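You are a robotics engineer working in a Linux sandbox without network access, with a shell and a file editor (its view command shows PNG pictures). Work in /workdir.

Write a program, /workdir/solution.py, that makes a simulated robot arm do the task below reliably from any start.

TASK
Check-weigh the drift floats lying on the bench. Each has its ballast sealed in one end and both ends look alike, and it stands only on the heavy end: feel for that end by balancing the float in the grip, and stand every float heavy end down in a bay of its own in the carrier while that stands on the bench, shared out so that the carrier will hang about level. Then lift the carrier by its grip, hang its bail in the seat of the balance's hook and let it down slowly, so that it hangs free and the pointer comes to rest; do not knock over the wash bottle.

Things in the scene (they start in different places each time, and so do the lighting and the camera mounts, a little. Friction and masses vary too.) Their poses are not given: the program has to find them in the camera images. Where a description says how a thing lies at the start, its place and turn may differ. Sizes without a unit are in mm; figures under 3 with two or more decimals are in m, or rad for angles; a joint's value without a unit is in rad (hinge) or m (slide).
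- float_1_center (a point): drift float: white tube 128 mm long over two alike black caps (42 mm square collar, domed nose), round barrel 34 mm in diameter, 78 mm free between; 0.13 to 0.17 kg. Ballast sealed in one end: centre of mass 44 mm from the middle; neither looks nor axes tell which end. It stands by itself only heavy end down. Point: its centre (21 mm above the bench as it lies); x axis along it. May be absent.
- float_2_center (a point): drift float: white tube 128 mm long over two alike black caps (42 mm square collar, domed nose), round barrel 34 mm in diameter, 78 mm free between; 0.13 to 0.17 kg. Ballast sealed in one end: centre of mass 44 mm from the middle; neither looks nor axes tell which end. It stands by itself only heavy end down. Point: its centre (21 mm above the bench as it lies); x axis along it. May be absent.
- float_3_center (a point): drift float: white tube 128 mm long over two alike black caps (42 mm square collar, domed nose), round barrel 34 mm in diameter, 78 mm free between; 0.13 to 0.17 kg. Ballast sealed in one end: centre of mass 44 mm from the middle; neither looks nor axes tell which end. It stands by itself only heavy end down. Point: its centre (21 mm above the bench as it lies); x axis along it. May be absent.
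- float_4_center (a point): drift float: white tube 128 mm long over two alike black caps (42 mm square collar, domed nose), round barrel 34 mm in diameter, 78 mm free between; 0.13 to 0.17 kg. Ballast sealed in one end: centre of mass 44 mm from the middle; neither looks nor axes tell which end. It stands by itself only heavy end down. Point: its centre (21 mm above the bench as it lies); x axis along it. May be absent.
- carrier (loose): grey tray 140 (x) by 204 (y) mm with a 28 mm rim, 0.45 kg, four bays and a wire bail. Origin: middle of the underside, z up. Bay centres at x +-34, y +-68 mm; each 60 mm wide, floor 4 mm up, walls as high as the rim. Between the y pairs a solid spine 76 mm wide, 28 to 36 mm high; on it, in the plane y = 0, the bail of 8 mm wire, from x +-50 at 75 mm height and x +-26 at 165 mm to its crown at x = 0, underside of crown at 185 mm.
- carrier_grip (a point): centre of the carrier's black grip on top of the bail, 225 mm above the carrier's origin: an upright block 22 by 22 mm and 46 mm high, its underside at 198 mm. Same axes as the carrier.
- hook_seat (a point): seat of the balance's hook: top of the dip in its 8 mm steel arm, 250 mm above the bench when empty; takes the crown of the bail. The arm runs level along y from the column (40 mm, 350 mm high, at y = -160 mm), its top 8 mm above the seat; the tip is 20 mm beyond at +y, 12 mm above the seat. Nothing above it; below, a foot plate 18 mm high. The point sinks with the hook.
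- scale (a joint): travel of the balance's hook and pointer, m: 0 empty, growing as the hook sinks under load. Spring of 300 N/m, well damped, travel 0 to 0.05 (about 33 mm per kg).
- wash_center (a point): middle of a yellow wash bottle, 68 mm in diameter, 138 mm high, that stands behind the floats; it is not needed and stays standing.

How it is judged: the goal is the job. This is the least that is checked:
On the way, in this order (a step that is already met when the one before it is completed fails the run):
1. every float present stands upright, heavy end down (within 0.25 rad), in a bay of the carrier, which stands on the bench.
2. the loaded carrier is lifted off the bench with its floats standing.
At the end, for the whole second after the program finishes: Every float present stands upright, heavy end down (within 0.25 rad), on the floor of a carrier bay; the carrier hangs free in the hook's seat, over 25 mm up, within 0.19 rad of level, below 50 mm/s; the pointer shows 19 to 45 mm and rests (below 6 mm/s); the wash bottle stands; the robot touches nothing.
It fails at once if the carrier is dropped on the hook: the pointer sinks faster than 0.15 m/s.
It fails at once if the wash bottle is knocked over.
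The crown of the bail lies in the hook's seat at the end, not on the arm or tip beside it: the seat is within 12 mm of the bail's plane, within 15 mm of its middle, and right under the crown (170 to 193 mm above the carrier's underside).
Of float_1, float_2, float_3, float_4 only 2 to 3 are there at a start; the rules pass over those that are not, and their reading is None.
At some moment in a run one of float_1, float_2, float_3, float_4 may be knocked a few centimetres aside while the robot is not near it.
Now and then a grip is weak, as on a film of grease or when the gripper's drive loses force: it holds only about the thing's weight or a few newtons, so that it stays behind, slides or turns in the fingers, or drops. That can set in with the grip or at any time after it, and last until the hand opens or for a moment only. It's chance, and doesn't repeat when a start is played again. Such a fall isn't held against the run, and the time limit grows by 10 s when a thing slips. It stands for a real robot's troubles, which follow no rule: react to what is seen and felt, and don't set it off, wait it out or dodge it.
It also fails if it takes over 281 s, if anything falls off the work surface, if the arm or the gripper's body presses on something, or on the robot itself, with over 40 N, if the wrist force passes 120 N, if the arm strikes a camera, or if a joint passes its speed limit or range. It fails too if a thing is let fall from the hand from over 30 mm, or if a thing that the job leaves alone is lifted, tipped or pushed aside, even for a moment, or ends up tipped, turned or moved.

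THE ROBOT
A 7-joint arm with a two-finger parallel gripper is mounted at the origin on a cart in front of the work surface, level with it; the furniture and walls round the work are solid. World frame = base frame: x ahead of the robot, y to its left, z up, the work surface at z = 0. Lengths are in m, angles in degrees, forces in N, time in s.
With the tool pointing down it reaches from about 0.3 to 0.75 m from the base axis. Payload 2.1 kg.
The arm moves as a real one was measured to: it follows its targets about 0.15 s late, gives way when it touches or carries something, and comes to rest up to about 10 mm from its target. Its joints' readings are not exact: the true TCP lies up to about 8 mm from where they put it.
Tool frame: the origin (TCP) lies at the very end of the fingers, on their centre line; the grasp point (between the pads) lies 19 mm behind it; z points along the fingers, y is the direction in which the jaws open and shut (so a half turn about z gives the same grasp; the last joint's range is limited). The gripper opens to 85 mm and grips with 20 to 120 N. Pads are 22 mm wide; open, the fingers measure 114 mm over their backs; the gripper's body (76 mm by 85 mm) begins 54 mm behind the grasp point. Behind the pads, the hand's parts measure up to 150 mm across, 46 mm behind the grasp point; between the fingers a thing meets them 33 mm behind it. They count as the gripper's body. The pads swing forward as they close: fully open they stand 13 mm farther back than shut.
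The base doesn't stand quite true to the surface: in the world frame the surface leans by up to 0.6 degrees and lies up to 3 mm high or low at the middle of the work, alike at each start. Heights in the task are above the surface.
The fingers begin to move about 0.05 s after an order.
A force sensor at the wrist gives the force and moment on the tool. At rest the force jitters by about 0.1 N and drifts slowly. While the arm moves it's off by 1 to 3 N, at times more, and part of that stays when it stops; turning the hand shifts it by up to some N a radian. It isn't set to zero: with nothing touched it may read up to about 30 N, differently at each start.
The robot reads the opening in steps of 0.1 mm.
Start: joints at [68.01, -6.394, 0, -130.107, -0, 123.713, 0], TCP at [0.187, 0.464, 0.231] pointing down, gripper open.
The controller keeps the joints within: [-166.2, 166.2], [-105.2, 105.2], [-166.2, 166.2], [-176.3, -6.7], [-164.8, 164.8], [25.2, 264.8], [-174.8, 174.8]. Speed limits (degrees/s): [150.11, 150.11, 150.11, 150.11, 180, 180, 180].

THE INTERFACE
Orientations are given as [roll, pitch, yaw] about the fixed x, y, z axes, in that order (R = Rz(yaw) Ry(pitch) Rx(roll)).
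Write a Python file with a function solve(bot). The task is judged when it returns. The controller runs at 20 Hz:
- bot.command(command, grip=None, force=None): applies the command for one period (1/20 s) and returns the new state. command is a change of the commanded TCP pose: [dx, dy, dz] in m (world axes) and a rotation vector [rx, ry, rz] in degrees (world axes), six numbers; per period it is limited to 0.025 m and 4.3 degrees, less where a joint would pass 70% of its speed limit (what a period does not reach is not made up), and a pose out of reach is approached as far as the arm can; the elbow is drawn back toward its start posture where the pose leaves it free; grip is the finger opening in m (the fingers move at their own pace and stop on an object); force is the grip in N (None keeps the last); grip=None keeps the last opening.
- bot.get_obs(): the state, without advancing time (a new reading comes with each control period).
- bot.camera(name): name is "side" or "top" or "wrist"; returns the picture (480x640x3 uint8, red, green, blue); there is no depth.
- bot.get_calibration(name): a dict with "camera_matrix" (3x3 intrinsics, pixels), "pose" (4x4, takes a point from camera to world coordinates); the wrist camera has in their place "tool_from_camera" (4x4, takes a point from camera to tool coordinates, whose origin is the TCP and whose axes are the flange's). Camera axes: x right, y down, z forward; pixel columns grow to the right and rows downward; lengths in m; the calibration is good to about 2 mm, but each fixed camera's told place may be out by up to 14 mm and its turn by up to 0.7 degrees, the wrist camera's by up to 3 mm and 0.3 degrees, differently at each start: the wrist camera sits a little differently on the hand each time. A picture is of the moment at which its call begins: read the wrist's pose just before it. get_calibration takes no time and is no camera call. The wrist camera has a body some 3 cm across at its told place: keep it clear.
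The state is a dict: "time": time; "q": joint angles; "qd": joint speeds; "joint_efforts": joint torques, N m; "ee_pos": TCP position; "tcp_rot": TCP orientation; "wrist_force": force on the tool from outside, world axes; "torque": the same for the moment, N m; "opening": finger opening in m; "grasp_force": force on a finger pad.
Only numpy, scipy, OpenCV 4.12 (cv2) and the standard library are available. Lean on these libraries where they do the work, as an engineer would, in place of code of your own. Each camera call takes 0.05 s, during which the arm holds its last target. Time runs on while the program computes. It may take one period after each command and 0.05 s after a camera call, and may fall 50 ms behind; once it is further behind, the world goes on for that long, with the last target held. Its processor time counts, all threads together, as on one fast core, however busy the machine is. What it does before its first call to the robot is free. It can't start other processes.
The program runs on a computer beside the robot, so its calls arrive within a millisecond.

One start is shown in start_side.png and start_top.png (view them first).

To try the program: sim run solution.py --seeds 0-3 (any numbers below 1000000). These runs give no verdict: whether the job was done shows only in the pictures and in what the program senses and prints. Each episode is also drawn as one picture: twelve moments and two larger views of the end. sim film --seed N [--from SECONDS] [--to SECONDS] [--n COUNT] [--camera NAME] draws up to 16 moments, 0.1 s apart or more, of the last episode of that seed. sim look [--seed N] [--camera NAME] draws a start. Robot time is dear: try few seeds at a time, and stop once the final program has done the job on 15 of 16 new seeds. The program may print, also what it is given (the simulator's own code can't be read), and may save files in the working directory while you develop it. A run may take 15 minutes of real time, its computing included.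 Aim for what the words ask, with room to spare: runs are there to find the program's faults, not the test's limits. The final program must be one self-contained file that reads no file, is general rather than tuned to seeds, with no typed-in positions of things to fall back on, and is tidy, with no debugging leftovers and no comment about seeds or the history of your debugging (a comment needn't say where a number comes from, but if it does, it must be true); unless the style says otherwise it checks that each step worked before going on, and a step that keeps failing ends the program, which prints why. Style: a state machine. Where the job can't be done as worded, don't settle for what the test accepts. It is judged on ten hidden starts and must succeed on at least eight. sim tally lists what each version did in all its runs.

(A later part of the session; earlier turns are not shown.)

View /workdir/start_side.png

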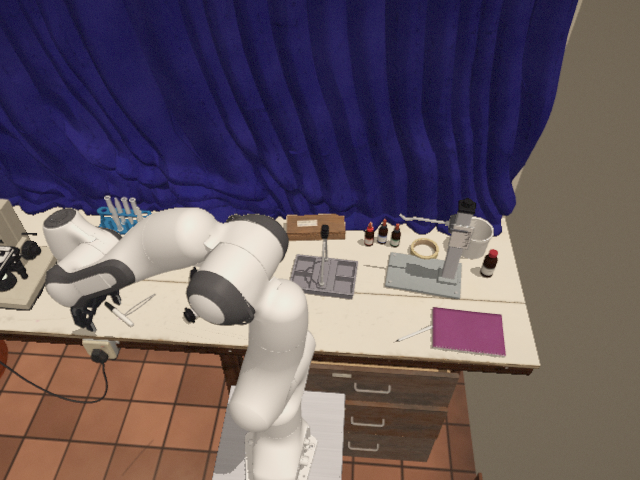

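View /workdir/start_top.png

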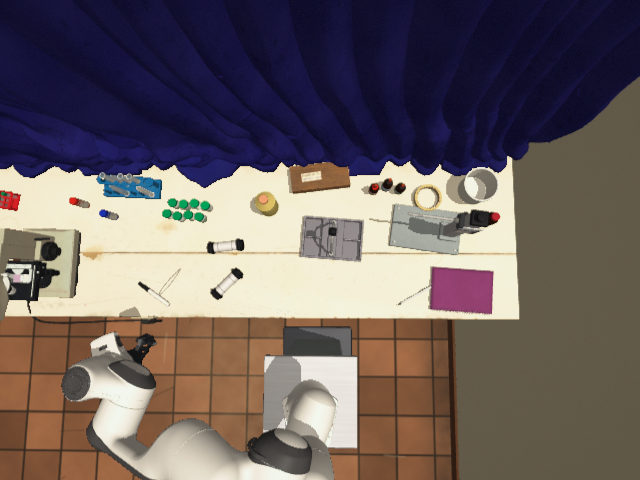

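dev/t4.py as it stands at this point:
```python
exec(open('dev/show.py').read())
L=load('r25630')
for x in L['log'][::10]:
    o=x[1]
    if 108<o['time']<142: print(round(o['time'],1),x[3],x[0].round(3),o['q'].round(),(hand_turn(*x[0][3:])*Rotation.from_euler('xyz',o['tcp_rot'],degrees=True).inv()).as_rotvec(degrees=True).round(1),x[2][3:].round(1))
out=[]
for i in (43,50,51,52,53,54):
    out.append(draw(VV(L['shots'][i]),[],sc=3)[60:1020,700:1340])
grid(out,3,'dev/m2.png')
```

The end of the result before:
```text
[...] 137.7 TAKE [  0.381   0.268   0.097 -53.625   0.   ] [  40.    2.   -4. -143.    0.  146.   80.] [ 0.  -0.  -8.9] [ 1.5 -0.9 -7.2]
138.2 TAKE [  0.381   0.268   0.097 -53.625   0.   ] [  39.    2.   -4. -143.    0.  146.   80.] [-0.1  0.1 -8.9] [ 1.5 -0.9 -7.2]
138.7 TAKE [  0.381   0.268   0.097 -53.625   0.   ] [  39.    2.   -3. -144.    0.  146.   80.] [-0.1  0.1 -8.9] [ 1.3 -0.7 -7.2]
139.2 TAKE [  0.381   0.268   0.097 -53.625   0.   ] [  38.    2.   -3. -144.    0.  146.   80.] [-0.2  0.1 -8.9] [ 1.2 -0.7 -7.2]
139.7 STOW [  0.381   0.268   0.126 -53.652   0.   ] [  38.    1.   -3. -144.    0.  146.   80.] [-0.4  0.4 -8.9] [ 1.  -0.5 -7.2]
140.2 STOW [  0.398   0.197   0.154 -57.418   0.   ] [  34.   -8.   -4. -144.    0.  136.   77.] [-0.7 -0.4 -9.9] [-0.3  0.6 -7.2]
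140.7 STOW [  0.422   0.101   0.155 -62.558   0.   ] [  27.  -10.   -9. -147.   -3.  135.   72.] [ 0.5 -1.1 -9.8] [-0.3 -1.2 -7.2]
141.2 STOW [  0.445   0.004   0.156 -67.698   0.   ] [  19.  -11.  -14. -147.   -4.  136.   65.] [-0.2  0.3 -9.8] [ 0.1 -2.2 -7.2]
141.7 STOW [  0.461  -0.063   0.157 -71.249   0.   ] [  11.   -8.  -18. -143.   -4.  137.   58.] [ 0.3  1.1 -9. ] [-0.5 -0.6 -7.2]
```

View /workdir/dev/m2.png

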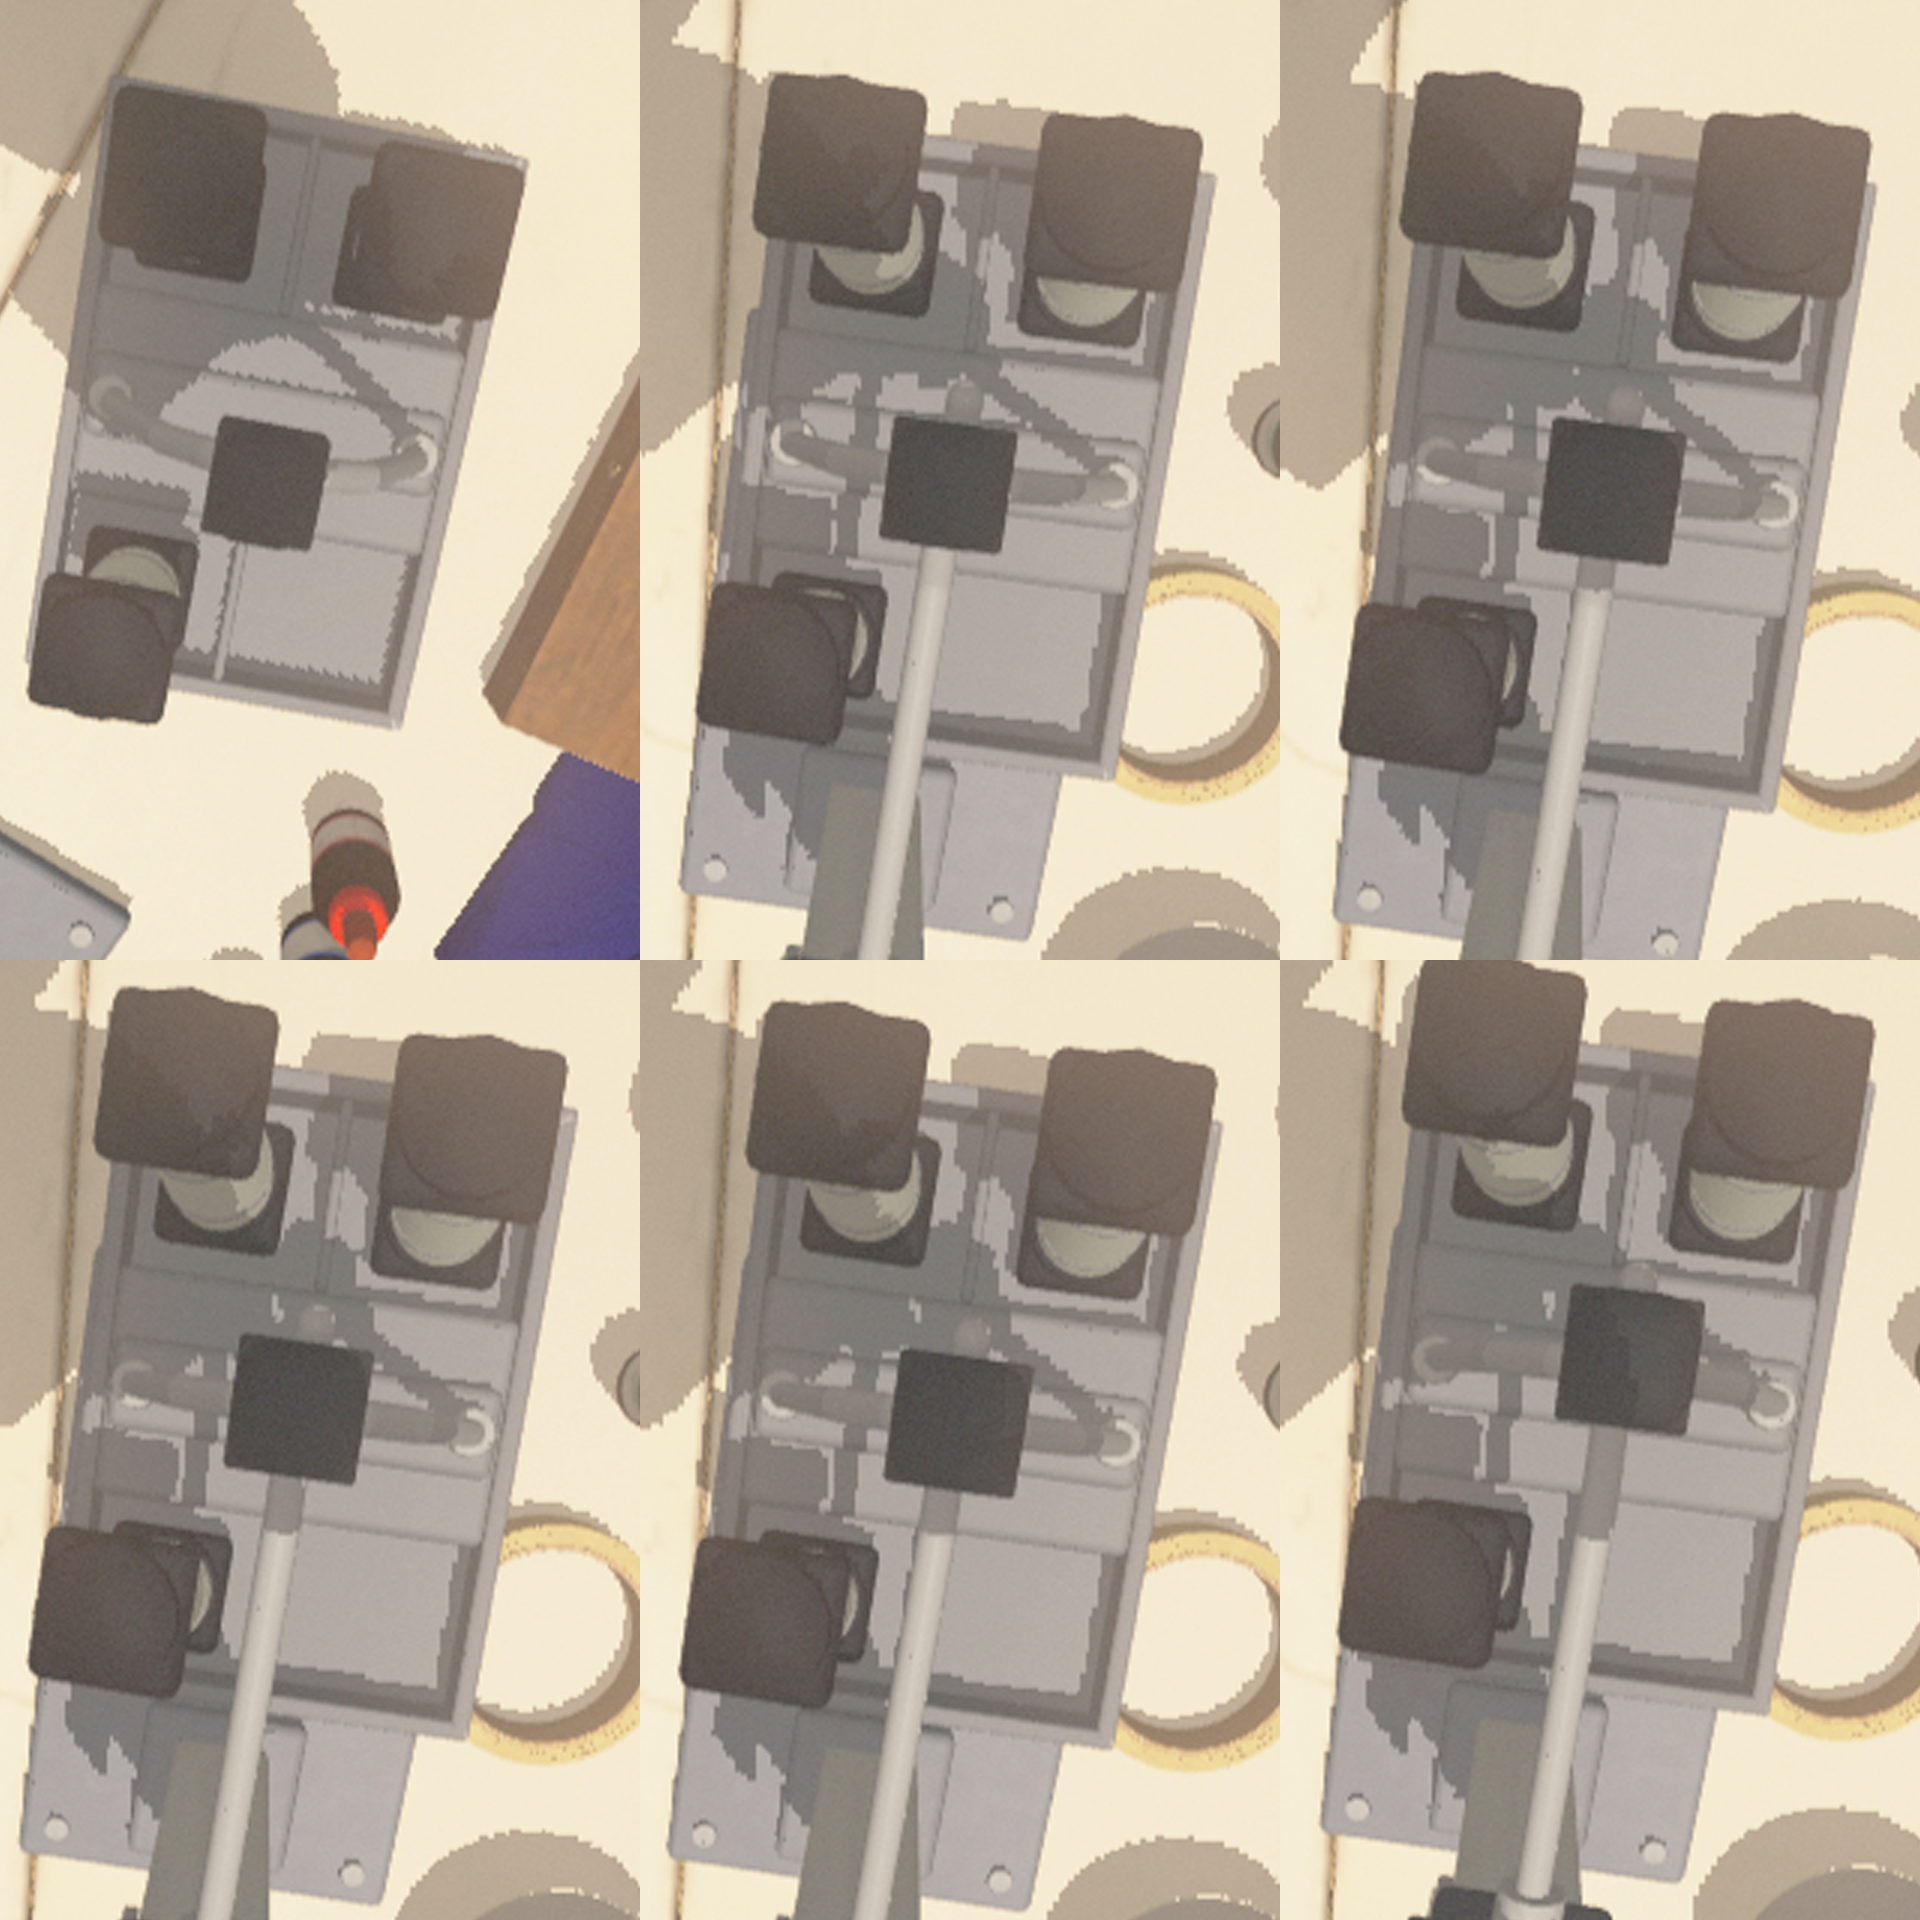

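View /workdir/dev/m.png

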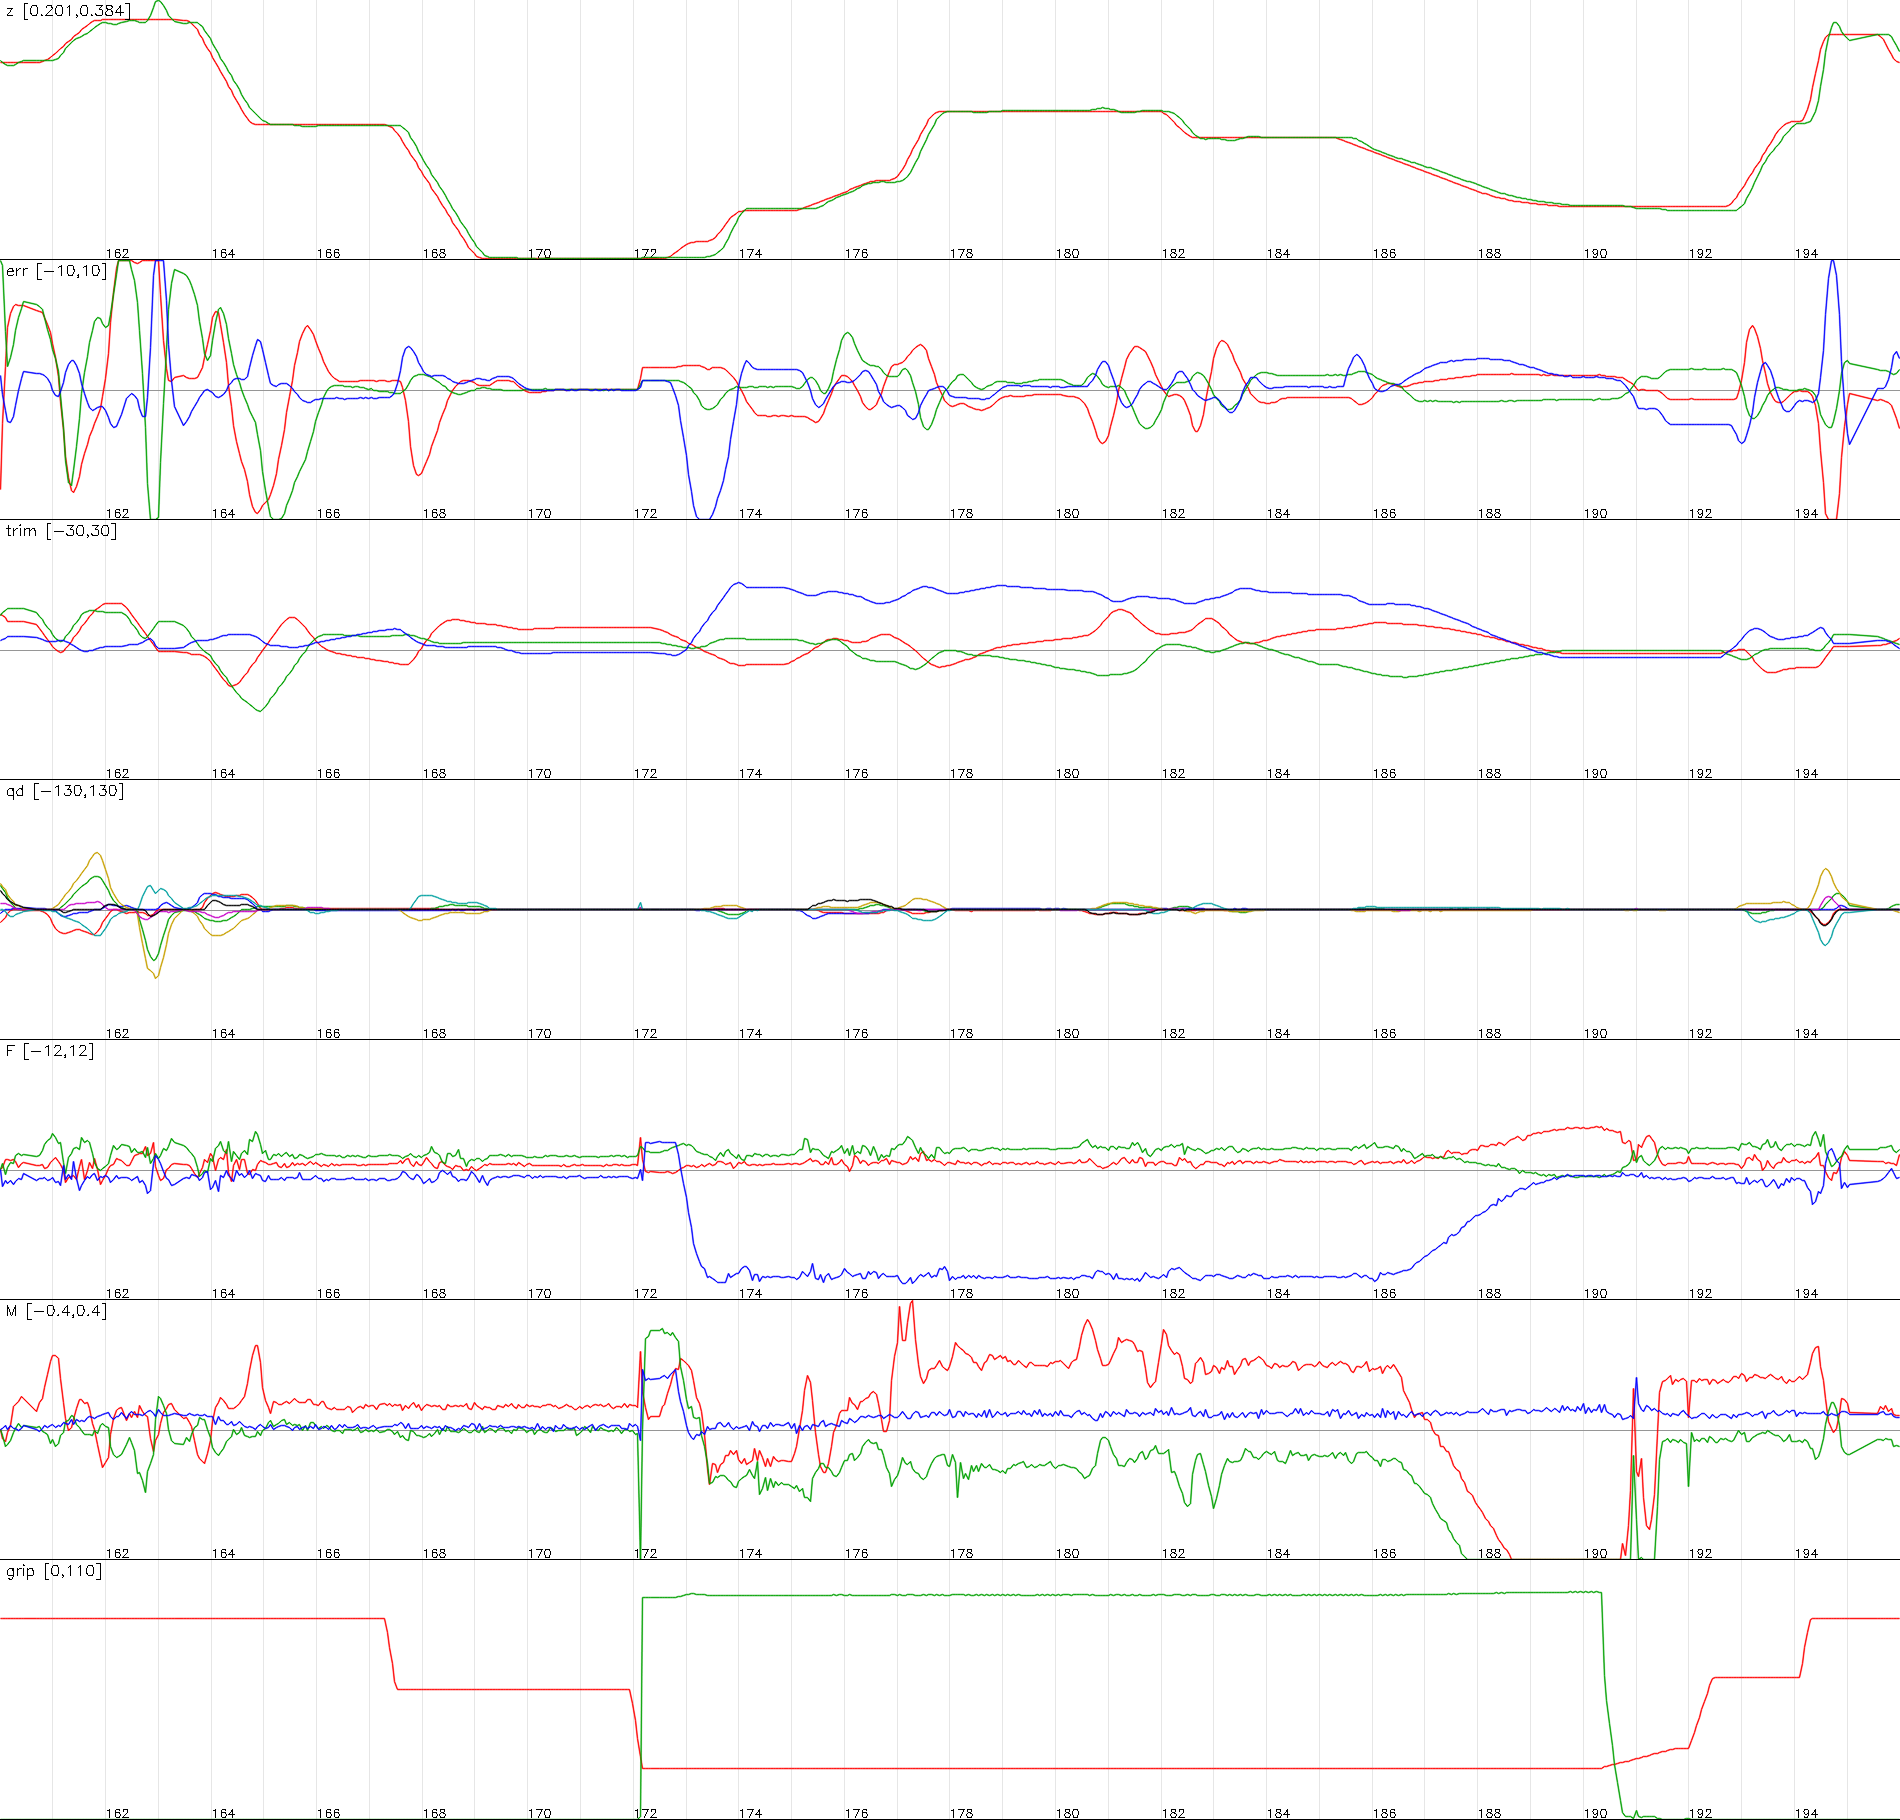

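```bash
cd /workdir; cat > dev/t5.py <<'E'
exec(open('dev/show.py').read())
L=load('r25630'); out=[]
for i in (50,52,54,58):
    v=VV(L['shots'][i]); c=np.array([.589,-.338,.043,-4.5,-1.5,-4]); items=[]
    for bay in [(-1,-1),(1,1),(-1,1)]:
        best=[]
        for pit,rol in product((-10,-5,0,5),(-15,-10,-5,0)):
            p=np.r_[c[:3]*0,c[3],pit,rol]; p[:3]=place(c,bay_centre(bay)-[0,0,.064])+place(p,.064*UP)
            p=search(v,FLOAT,p,.012,6); best.append(refine([v],FLOAT,p,[.004,.004,.002,5,4,4]))
        p,s=max(best,key=lambda b:b[1]); print(i,bay,p,round(s,2),np.hypot(*p[4:]).round(1)); items.append((FLOAT,p))
    for p in [x[1] for x in items]: v.hide(FLOAT,p)
    p=search(v,TRAY,c,.015,3); print(refine([v],TRAY+GRIP,p,[.004,.004,.004,3,2,2],(6,4,3,2,2)))
    out.append(draw(VV(L['shots'][i]),items+[(TRAY+GRIP,refine([v],TRAY+GRIP,p,[.004,.004,.004,3,2,2],(6,4,3,2,2))[0])],sc=3)[0:960,750:1250])
grid(out,4)
E
python3 dev/t5.py
cat > dev/p5.py <<'E'
import time,numpy as np
def solve(bot):
    t=time.time()
    for i in range(60): bot.command(np.zeros(6))
    t1=time.time()
    for i in range(4): bot.camera('wrist')
    print((t1-t)/3,(time.time()-t1)/4)
E
time sim run dev/p5.py --seeds 1;  time sim run dev/p5.py --seeds 0-3
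```

View /workdir/dev/m.png

```text
50 (-1, -1) [ 0.5498 -0.396   0.1103 -3.4279 -5.5123 -8.9314] 0.59 10.5
50 (1, 1) [ 0.632  -0.2665  0.1045 -3.1103 -5.3867 -8.6512] 0.61 10.2
50 (-1, 1) [ 0.5598 -0.2609  0.0963 -4.0536 -5.8335 -8.963 ] 0.62 10.7
(array([ 0.5969, -0.3406,  0.0429, -3.4035, -1.505 , -4.0219]), np.float64(0.40266817808151245))
52 (-1, -1) [ 0.5488 -0.3966  0.1092 -3.8511 -5.2743 -9.1272] 0.6 10.5
52 (1, 1) [ 0.6315 -0.2664  0.1022 -3.1751 -4.9896 -9.0409] 0.62 10.3
52 (-1, 1) [ 0.5591 -0.2608  0.0966 -4.0203 -5.3331 -9.3399] 0.63 10.8
(array([ 0.5957, -0.341 ,  0.0425, -3.2673, -0.8516, -3.1756]), np.float64(0.4154144525527954))
54 (-1, -1) [ 0.5482 -0.3969  0.11   -3.361  -4.8781 -9.3572] 0.58 10.6
54 (1, 1) [ 0.631  -0.2668  0.1006 -3.1086 -4.5699 -9.4369] 0.61 10.5
54 (-1, 1) [ 0.5586 -0.2611  0.0982 -3.6359 -4.7271 -9.8462] 0.61 10.9
(array([ 0.5947, -0.3415,  0.0425, -3.3414, -1.8669, -3.989 ]), np.float64(0.4162536859512329))
58 (-1, -1) [  0.5501  -0.4016   0.1132   6.9971  -2.6876 -11.9189] 0.59 12.2
58 (1, 1) [  0.6324  -0.2679   0.1001  -1.1487  -4.1018 -11.4235] 0.61 12.1
58 (-1, 1) [  0.5581  -0.2637   0.0952   7.2515  -2.6462 -11.9957] 0.61 12.3
(array([ 0.5917, -0.3482,  0.0414, -4.6018, -2.1052, -4.3395]), np.float64(0.4139419198036194))
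seed 1: ran (4.5 s)
  peaks (forces smoothed over 0.04 s; joint_speed as a share of its limit): {'wrist_N': 0.05, 'joint_speed': 0.0}
  printed:
    1.0233283042907715 1.3489253520965576
seed 1 drawn, picture: /workdir/pics/film_31_1.png
1 run
seed 0: ran (4.5 s)
  peaks (forces smoothed over 0.04 s; joint_speed as a share of its limit): {'wrist_N': 0.05, 'joint_speed': 0.0}
  printed:
    0.8536795775095621 1.7762348651885986
seed 1: ran (4.5 s)
  peaks (forces smoothed over 0.04 s; joint_speed as a share of its limit): {'wrist_N': 0.05, 'joint_speed': 0.0}
  printed:
    0.7740132013956705 0.3681924343109131
seed 2: ran (4.5 s)
  peaks (forces smoothed over 0.04 s; joint_speed as a share of its limit): {'wrist_N': 0.05, 'joint_speed': 0.0}
  printed:
    0.9044704437255859 1.6306411027908325
seed 3: ran (4.5 s)
  peaks (forces smoothed over 0.04 s; joint_speed as a share of its limit): {'wrist_N': 0.05, 'joint_speed': 0.0}
  printed:
    0.7880214055379232 1.6244022846221924
seed 0 drawn, picture: /workdir/pics/film_35_0.png
seed 1 drawn, picture: /workdir/pics/film_35_1.png
seed 2 drawn, picture: /workdir/pics/film_35_2.png
seed 3 drawn, picture: /workdir/pics/film_35_3.png
4 run

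real	0m19.816s
user	0m0.030s
sys	0m0.013s

real	0m24.928s
user	0m0.044s
sys	0m0.009s
```

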